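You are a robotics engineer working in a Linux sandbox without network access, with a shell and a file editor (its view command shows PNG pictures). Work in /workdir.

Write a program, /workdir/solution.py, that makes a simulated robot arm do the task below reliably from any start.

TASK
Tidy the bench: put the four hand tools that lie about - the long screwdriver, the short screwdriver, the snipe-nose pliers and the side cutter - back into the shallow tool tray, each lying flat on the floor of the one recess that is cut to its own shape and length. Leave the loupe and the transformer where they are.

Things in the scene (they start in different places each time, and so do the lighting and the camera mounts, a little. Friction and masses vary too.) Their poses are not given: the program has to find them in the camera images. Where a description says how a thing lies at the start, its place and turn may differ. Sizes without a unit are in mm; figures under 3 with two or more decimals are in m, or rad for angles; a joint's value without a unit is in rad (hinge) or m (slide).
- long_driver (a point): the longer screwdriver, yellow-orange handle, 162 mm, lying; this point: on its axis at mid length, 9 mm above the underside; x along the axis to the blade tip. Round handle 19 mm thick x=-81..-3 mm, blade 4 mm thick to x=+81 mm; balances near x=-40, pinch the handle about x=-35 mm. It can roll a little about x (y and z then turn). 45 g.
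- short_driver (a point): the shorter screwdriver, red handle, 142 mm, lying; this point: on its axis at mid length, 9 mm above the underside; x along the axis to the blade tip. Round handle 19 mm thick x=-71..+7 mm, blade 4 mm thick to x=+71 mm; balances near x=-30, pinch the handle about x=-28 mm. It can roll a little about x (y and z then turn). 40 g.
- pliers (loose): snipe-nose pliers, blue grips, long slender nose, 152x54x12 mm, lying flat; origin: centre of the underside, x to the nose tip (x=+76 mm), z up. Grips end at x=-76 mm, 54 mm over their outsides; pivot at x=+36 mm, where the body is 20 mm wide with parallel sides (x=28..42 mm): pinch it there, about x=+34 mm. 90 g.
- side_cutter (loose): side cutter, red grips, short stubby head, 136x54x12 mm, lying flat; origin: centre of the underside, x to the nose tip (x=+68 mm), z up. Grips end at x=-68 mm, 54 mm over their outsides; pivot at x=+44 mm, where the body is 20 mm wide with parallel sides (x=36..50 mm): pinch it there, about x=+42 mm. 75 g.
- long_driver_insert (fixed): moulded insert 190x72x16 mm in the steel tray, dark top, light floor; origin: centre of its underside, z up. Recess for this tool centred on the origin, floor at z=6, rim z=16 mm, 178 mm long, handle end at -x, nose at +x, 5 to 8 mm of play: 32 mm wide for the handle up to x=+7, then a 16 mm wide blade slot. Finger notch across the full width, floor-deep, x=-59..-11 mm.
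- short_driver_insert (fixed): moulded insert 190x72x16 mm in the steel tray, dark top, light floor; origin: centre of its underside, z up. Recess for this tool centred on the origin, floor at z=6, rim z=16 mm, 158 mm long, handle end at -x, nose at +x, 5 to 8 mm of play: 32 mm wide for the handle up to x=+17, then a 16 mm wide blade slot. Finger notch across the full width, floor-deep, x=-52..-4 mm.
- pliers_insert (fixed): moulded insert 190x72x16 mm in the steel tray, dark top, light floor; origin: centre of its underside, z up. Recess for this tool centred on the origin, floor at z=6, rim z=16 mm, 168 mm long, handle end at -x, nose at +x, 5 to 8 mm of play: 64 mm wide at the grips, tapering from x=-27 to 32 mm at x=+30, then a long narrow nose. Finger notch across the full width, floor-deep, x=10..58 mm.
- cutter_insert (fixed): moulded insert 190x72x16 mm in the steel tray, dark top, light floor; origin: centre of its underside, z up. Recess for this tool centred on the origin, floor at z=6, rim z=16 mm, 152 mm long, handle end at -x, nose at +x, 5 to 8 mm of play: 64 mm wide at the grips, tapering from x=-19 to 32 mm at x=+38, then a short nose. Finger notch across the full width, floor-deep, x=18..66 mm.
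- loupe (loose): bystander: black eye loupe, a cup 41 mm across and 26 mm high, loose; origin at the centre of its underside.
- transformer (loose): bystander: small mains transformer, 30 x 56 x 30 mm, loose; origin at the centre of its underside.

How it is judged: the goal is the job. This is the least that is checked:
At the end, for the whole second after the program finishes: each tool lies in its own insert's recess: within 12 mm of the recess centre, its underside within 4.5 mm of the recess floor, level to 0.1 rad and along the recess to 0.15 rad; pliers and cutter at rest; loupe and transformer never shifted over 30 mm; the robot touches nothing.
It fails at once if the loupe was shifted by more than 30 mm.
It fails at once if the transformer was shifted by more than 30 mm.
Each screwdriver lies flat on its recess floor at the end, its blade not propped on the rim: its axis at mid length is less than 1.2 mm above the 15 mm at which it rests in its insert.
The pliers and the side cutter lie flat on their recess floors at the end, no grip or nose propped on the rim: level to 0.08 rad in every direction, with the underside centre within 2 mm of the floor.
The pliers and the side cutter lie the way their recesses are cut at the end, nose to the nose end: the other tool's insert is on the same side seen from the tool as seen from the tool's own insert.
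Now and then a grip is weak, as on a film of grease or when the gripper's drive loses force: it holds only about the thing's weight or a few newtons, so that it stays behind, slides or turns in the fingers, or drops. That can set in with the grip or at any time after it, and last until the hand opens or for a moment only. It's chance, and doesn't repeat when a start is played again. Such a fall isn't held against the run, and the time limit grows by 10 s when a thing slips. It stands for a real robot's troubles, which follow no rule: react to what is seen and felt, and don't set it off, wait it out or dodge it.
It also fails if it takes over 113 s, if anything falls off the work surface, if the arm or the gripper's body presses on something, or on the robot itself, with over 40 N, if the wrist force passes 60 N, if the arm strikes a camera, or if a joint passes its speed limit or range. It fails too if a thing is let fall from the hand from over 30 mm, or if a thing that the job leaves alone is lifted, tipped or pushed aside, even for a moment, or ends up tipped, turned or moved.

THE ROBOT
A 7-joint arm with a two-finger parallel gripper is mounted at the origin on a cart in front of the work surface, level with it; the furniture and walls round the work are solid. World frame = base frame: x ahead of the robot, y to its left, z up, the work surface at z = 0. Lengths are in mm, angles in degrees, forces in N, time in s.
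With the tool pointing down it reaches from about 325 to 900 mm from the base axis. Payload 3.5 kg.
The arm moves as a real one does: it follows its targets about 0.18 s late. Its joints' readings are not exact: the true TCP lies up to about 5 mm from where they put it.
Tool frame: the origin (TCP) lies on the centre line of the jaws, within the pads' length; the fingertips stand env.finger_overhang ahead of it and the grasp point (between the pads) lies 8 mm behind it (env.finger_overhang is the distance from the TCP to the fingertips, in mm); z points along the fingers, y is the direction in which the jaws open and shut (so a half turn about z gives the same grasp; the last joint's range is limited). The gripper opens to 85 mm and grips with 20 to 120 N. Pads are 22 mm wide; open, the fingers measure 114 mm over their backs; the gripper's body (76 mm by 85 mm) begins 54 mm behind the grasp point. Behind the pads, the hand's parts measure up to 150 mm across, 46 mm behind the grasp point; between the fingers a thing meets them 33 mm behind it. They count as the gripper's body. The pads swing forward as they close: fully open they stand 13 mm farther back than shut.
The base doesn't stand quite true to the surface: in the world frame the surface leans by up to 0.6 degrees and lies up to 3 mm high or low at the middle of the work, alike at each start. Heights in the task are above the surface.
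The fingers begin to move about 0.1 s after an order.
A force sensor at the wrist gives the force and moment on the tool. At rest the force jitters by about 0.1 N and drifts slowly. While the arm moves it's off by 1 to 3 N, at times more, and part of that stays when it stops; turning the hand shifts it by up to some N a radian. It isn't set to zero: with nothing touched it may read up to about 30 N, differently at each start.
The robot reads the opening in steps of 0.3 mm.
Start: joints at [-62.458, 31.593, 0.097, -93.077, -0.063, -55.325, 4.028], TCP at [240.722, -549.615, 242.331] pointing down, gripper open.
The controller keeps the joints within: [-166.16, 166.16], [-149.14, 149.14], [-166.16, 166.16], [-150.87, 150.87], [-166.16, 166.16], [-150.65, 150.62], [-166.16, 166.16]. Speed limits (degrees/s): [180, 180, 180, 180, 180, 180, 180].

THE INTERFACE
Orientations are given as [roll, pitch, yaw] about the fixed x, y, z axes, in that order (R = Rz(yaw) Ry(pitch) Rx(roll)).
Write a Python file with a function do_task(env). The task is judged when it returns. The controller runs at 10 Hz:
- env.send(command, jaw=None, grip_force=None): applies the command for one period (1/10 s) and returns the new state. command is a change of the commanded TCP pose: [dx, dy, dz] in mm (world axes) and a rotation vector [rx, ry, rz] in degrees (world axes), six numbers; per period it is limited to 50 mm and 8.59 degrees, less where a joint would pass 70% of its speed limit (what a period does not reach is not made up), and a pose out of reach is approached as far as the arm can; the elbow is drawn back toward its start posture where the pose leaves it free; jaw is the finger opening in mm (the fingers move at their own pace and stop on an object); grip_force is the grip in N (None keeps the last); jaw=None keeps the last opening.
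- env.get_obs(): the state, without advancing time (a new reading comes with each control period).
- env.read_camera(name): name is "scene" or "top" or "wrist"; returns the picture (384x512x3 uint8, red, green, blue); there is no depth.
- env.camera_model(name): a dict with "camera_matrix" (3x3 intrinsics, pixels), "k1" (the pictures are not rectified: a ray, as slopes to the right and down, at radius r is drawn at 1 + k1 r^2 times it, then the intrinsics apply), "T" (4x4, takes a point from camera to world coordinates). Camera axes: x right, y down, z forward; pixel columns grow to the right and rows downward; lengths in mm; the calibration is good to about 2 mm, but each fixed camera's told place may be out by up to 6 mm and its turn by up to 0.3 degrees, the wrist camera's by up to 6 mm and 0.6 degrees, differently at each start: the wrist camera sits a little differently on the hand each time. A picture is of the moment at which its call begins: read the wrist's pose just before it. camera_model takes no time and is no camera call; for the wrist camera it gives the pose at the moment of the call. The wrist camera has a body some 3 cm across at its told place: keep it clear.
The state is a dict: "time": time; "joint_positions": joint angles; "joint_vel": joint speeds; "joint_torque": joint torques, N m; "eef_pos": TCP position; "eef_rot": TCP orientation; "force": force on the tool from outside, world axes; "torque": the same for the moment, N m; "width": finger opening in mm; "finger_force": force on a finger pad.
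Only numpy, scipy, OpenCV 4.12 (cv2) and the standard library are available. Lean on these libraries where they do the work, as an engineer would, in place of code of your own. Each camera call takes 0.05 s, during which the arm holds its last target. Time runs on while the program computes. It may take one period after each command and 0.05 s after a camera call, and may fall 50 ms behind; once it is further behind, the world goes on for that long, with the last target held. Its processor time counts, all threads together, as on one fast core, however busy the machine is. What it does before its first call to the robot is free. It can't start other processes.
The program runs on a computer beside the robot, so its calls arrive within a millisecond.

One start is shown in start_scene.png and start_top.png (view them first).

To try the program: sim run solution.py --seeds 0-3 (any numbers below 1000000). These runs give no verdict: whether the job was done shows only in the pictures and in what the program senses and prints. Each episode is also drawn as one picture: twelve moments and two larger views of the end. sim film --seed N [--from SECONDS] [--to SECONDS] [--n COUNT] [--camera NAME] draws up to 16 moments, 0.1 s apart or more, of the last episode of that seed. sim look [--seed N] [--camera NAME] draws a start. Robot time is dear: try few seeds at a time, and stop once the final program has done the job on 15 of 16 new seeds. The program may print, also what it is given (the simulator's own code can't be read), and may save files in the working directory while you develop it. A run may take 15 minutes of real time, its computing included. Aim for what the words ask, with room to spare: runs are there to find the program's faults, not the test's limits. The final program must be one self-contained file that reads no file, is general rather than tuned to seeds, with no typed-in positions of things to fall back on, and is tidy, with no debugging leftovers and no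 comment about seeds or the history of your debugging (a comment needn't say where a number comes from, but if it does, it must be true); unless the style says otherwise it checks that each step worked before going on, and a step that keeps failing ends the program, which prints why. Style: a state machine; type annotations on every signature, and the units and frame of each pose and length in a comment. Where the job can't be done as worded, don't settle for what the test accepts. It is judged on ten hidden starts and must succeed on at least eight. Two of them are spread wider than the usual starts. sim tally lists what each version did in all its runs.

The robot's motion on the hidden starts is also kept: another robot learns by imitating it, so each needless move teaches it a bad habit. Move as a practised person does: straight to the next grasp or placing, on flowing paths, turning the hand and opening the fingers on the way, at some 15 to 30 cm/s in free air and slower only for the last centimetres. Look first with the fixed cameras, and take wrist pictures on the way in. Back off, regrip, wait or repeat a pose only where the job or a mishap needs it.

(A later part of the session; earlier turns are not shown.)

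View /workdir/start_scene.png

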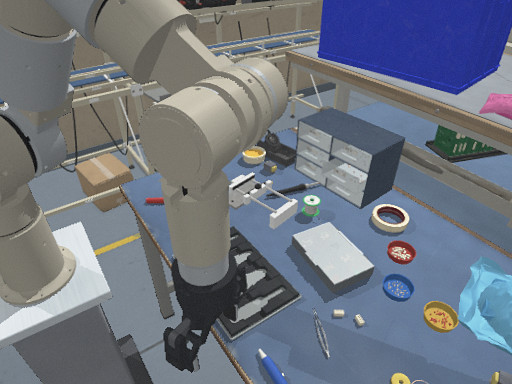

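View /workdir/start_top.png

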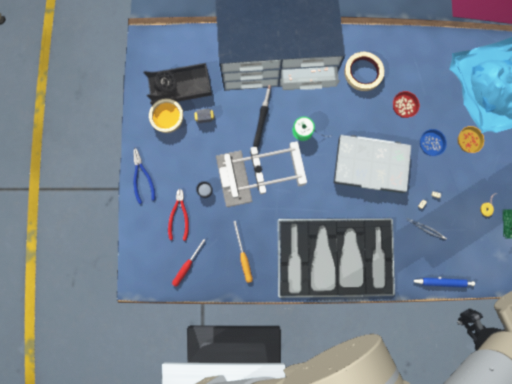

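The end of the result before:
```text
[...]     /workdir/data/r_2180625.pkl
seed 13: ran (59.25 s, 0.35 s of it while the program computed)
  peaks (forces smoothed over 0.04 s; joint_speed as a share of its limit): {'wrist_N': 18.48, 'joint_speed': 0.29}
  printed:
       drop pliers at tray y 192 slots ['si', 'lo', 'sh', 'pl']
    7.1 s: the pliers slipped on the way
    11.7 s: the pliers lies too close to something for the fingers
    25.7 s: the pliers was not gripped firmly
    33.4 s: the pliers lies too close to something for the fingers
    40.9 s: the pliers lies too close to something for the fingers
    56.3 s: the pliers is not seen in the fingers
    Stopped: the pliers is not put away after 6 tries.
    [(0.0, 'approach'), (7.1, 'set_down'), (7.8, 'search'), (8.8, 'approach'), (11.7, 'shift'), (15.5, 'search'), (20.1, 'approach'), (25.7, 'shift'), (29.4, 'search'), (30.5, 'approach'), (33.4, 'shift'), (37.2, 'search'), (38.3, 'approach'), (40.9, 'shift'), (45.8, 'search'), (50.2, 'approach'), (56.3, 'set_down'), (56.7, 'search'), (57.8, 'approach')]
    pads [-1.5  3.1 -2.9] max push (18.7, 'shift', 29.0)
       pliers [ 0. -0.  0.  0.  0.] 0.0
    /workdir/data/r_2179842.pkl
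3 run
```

```bash
cd /workdir; python3 dev/show.py data/r_2179388.pkl tf 9.5 18.4 | grep -v " tray " | cut -c1-110; sim film --seed 11 --from 12 --to 27 --n 16 --camera wrist; sim film --seed 13 --from 10.5 --to 26 --n 16 --camera wrist
```

```text
9.61 search side  is_seated [ 502.  -370.9    9.6   -3.4    0.1] 0.00 0.00 z=133
9.61 search side  find_from_wrist [489.3 -84.9   2.4  -9.5  -0.2] 1.00 1.00 z=133
9.61 search side  find_from_wrist [489.5 -84.2   7.   -9.1  -2.9] 1.00 1.00 z=133
9.86 approach side  find_from_wrist [490.2 -85.6   1.9  -9.5  -0.2] 1.00 1.00 z=135
9.86 approach side  find_from_wrist [490.3 -85.    6.3  -9.1  -2.9] 1.00 1.00 z=135
10.11 descend side  sight_tool [491.1 -85.9   0.2  -9.7   1.2] 1.00 0.95 z=128
10.36 descend side  sight_tool [491.3 -85.6  -0.3  -9.9   1.6] 0.99 0.78 z=112
10.61 descend side  sight_tool [491.3 -84.8   0.8  -9.8   1. ] 0.98 0.64 z=85
10.86 descend side  sight_tool [491.2 -84.4   1.4  -9.8   0.7] 0.98 0.54 z=61
11.11 descend side  sight_tool [491.1 -84.3   1.6  -9.7   0.5] 0.98 0.50 z=43
11.36 descend side  sight_tool [491.1 -84.2   1.7  -9.7   0.4] 0.98 0.48 z=37
18.31 search side  is_seated [ 502.1 -370.7   10.6   -3.4    0.1] 0.00 0.00 z=134
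18.31 search side  find_from_wrist [489.7 -84.2   1.7 -10.7   0.3] 1.00 1.00 z=134
18.31 search side  find_from_wrist [489.8 -83.5   5.8 -10.2  -2.3] 1.00 1.00 z=134
9.51 search [-9.   5.3  2.6 -0. ] [436.  -78.9 130.5] F-1.1 w34.0 ff0
9.61 search [-3.4  2.   1.  -0. ] [424.9 -72.4 133.5] F0.3 w34.0 ff0
9.76 approach [ 4.2 -1.1 -1.3 -0.5] [416.2 -67.5 135. ] F0.2 w34.0 ff0
9.86 approach [10.9 -2.7 -3.3 -1.2] [416.6 -67.3 134.5] F1.0 w34.0 ff0
10.01 descend [15.1 -3.8 -4.5 -1.7] [426.1 -68.9 131.1] F-0.1 w34.0 ff0
10.11 descend [16.6 -4.3 -7.8 -1.8] [435.5 -71.4 128.1] F0.3 w34.0 ff0
10.26 descend [ 15.4  -4.  -12.3  -1.7] [454.7 -76.4 119.6] F-0.2 w34.0 ff0
10.36 descend [ 11.4  -2.9 -14.5  -1.3] [465.9 -79.5 112.2] F-0.1 w34.0 ff0
10.51 descend [  4.6  -1.1 -14.1  -0.6] [480.7 -84.5  95.3] F-0.6 w34.0 ff0
10.61 descend [  0.3   0.  -12.6  -0.1] [486.7 -85.4  85. ] F0.2 w34.0 ff0
10.76 descend [  0.1   0.2 -11.3  -0. ] [489.2 -85.7  68.6] F-0.8 w34.0 ff0
10.86 descend [ 0.   0.3 -8.9 -0. ] [491.7 -85.9  60.6] F-0.1 w34.0 ff0
11.01 descend [-0.1  0.3 -4.7  0. ] [491.1 -85.4  47.9] F-0.8 w34.0 ff0
11.11 descend [-0.1  0.2 -2.2  0. ] [491.5 -85.3  43.3] F-0.3 w34.0 ff0
11.26 descend [-0.1  0.2 -2.1  0. ] [491.5 -85.   38.9] F0.1 w34.0 ff0
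11.36 descend [-0.   0.1 -1.6  0. ] [491.7 -84.9  37.2] F0.8 w34.0 ff0
11.51 descend [-0.   0.1 -1.3  0. ] [491.3 -84.7  34.6] F0.2 w34.0 ff0
11.61 descend [-0.   0.1 -0.6  0. ] [491.4 -84.6  33.5] F-0.1 w34.0 ff0
11.71 descend [-0.   0.  -0.7  0. ] [491.3 -84.5  32.5] F0.2 w34.0 ff0
11.81 descend [-0.   0.  -0.7  0. ] [491.2 -84.5  31.8] F0.5 w34.0 ff0
11.91 descend [ 0.   0.  -0.7  0. ] [491.2 -84.5  31.1] F0.2 w34.0 ff0
12.01 descend [ 0.   0.  -0.7  0. ] [491.2 -84.4  30.3] F0.4 w34.0 ff0
12.11 descend [ 0.   0.  -0.7  0. ] [491.2 -84.4  29.6] F0.4 w34.0 ff0
12.21 descend [ 0.   0.  -0.7  0. ] [491.2 -84.4  28.9] F-0.0 w34.0 ff0
12.31 descend [ 0.   0.  -0.7  0. ] [491.1 -84.4  28.2] F-0.3 w34.0 ff0
12.41 descend [ 0.   0.  -0.7  0. ] [491.1 -84.4  27.5] F0.3 w34.0 ff0
12.51 descend [ 0.   0.  -0.7  0. ] [491.1 -84.4  26.8] F-0.2 w34.0 ff0
12.61 descend [ 0.   0.  -0.7  0. ] [491.1 -84.4  26.1] F-0.4 w34.0 ff0
12.71 descend [ 0.   0.  -0.7  0. ] [491.1 -84.4  25.4] F-0.6 w34.0 ff0
12.81 descend [ 0.   0.  -0.7  0. ] [491.1 -84.4  24.7] F0.1 w34.0 ff0
12.91 descend [ 0.   0.  -0.7  0. ] [491.1 -84.4  23.9] F0.2 w34.0 ff0
13.01 descend [ 0.   0.  -0.7  0. ] [491.1 -84.4  23.2] F0.2 w34.0 ff0
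13.11 descend [ 0.   0.  -0.7  0. ] [491.2 -84.5  22.7] F3.5 w34.0 ff2
13.21 descend [ 0.   0.  -0.7  0. ] [491.3 -84.3  22.2] F7.4 w34.0 ff3
13.31 descend [0.  0.  4.6 0. ] [491.3 -84.4  22. ] F11.4 w34.0 ff5
13.41 descend [ 0.   0.  -2.2  0. ] [491.3 -84.2  22.4] F1.9 w34.0 ff1
13.51 shift [0. 0. 0. 0.] [491.3 -84.2  22.7] F-0.1 w34.0 ff0
13.61 shift [0. 0. 0. 0.] [491.3 -84.1  22.7] F-0.3 w34.0 ff0
13.71 shift [0.  0.  2.6 0. ] [491.2 -84.2  22.7] F-0.3 w34.0 ff0
13.81 shift [0.  0.  6.2 0. ] [490.5 -84.1  23.8] F-0.4 w34.0 ff0
13.91 shift [0.  0.  7.4 0. ] [490.1 -84.4  27.9] F-0.5 w34.0 ff0
14.01 shift [0.  0.  6.2 0. ] [490.2 -84.5  34.4] F0.7 w34.0 ff0
14.11 shift [-1.7  1.   2.6 -0.8] [491.2 -84.5  41.3] F0.0 w34.0 ff0
14.21 shift [-4.4  2.8  0.  -2.1] [491.1 -84.2  45.9] F-0.1 w34.0 ff0
14.31 shift [-6.2  3.9  0.  -2.9] [488.3 -82.3  47.6] F-0.7 w34.0 ff0
14.41 shift [-7.2  4.5  0.  -3.4] [482.1 -78.9  47.6] F-0.1 w34.0 ff0
14.51 shift [-7.2  4.5  0.  -3.4] [475.7 -74.9  47.6] F-0.1 w34.0 ff0
14.61 shift [-6.2  3.9  0.  -2.9] [469.  -70.5  47.7] F0.2 w34.0 ff0
14.71 shift [-4.4  2.8  0.  -2.1] [462.5 -66.3  47.8] F0.1 w34.0 ff0
14.81 shift [-1.7  1.   0.  -0.8] [457.2 -62.9  47.8] F-0.2 w34.0 ff0
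14.91 shift [ 0.   0.  -1.6  0. ] [454.2 -61.   47.9] F-0.3 w34.0 ff0
15.01 shift [ 0.   0.  -3.8  0. ] [453.3 -60.6  47.3] F0.1 w20.6 ff0
15.11 shift [ 0.   0.  -5.2  0. ] [453.1 -60.9  45.5] F0.5 w14.6 ff0
15.21 shift [ 0.   0.  -5.5  0. ] [452.8 -60.3  40.9] F-0.8 w14.6 ff0
15.31 shift [ 0.   0.  -3.9  0. ] [452.3 -60.2  35.5] F-0.1 w14.6 ff0
15.41 shift [ 0.   0.  -2.6  0. ] [451.9 -60.1  30.7] F-0.4 w14.6 ff0
15.51 shift [ 0.   0.  -2.3  0. ] [451.9 -60.2  27.3] F-0.4 w14.6 ff0
15.61 shift [ 0.   0.  -1.7  0. ] [452.1 -60.2  24.8] F0.7 w14.6 ff0
15.71 shift [ 0.   0.  -1.4  0. ] [452.2 -60.2  22.8] F0.5 w14.6 ff0
15.81 shift [ 0.   0.  -0.7  0. ] [452.2 -60.2  21.1] F0.4 w14.6 ff0
15.91 shift [ 0.   0.  -0.7  0. ] [452.2 -60.2  20. ] F-0.0 w14.6 ff0
16.01 shift [ 0.   0.  -0.7  0. ] [452.2 -60.2  19.1] F0.1 w14.6 ff0
16.11 shift [ 0.   0.  -0.7  0. ] [452.2 -60.2  18.4] F0.1 w14.6 ff0
16.21 shift [ 0.   0.  -0.7  0. ] [452.2 -60.2  17.6] F0.5 w14.6 ff0
16.31 shift [ 0.   0.  -0.7  0. ] [452.2 -60.2  16.9] F0.3 w14.6 ff0
16.41 shift [0. 0. 0. 0.] [452.2 -60.2  16.2] F-0.1 w14.6 ff0
16.51 shift [0. 0. 0. 0.] [452.1 -60.2  16.1] F4.2 w7.4 ff59
16.61 shift [0. 0. 0. 0.] [452.1 -60.2  16. ] F7.6 w7.4 ff59
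16.71 shift [0.  0.  0.1 0. ] [452.1 -60.2  15.9] F10.2 w7.4 ff60
16.81 shift [0.  0.  3.2 0. ] [452.1 -60.2  15.9] F9.4 w7.4 ff59
16.91 shift [ 0.   0.  -2.2  0. ] [452.2 -60.3  16.5] F-1.0 w7.4 ff59
17.01 shift [0. 0. 0. 0.] [452.4 -60.2  16.9] F-0.9 w7.4 ff59
17.11 shift [0. 0. 0. 0.] [452.1 -60.1  16.7] F-0.1 w14.6 ff0
17.21 search [0.  0.  4.1 0. ] [451.9 -60.1  16.6] F-0.3 w14.6 ff0
17.31 search [ 0.   0.  10.8  0. ] [451.6 -59.9  18.6] F-0.3 w14.6 ff0
17.41 search [ 0.   0.  15.3  0. ] [451.  -59.8  25.4] F0.7 w14.6 ff0
17.51 search [ 0.   0.  17.5  0. ] [451.  -60.2  37.8] F0.1 w14.6 ff0
17.61 search [-1.7  0.8 18.5  0.8] [452.  -60.1  53.7] F1.0 w14.6 ff0
17.71 search [-4.5  2.2 17.9  2.1] [451.3 -59.6  71.1] F-0.4 w14.6 ff0
17.81 search [-6.4  3.1 14.5  2.9] [449.5 -58.2  89.1] F1.7 w14.6 ff0
17.91 search [-7.3  3.6  8.3  3.4] [444.9 -55.7 105.5] F2.0 w14.6 ff0
18.01 search [-7.3  3.6  4.2  3.4] [438.2 -53.7 118. ] F-0.5 w14.6 ff0
18.11 search [-6.4  3.1  3.7  2.9] [430.8 -50.1 125.4] F-0.3 w14.6 ff0
18.21 search [-4.5  2.2  2.6  2.1] [423.7 -46.8 130.2] F-1.7 w14.6 ff0
18.31 search [-1.7  0.8  1.   0.8] [418.  -44.  133.6] F-0.9 w14.6 ff0
picture: /workdir/pics/part_2_11.png
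picture: /workdir/pics/part_3_13.png
```

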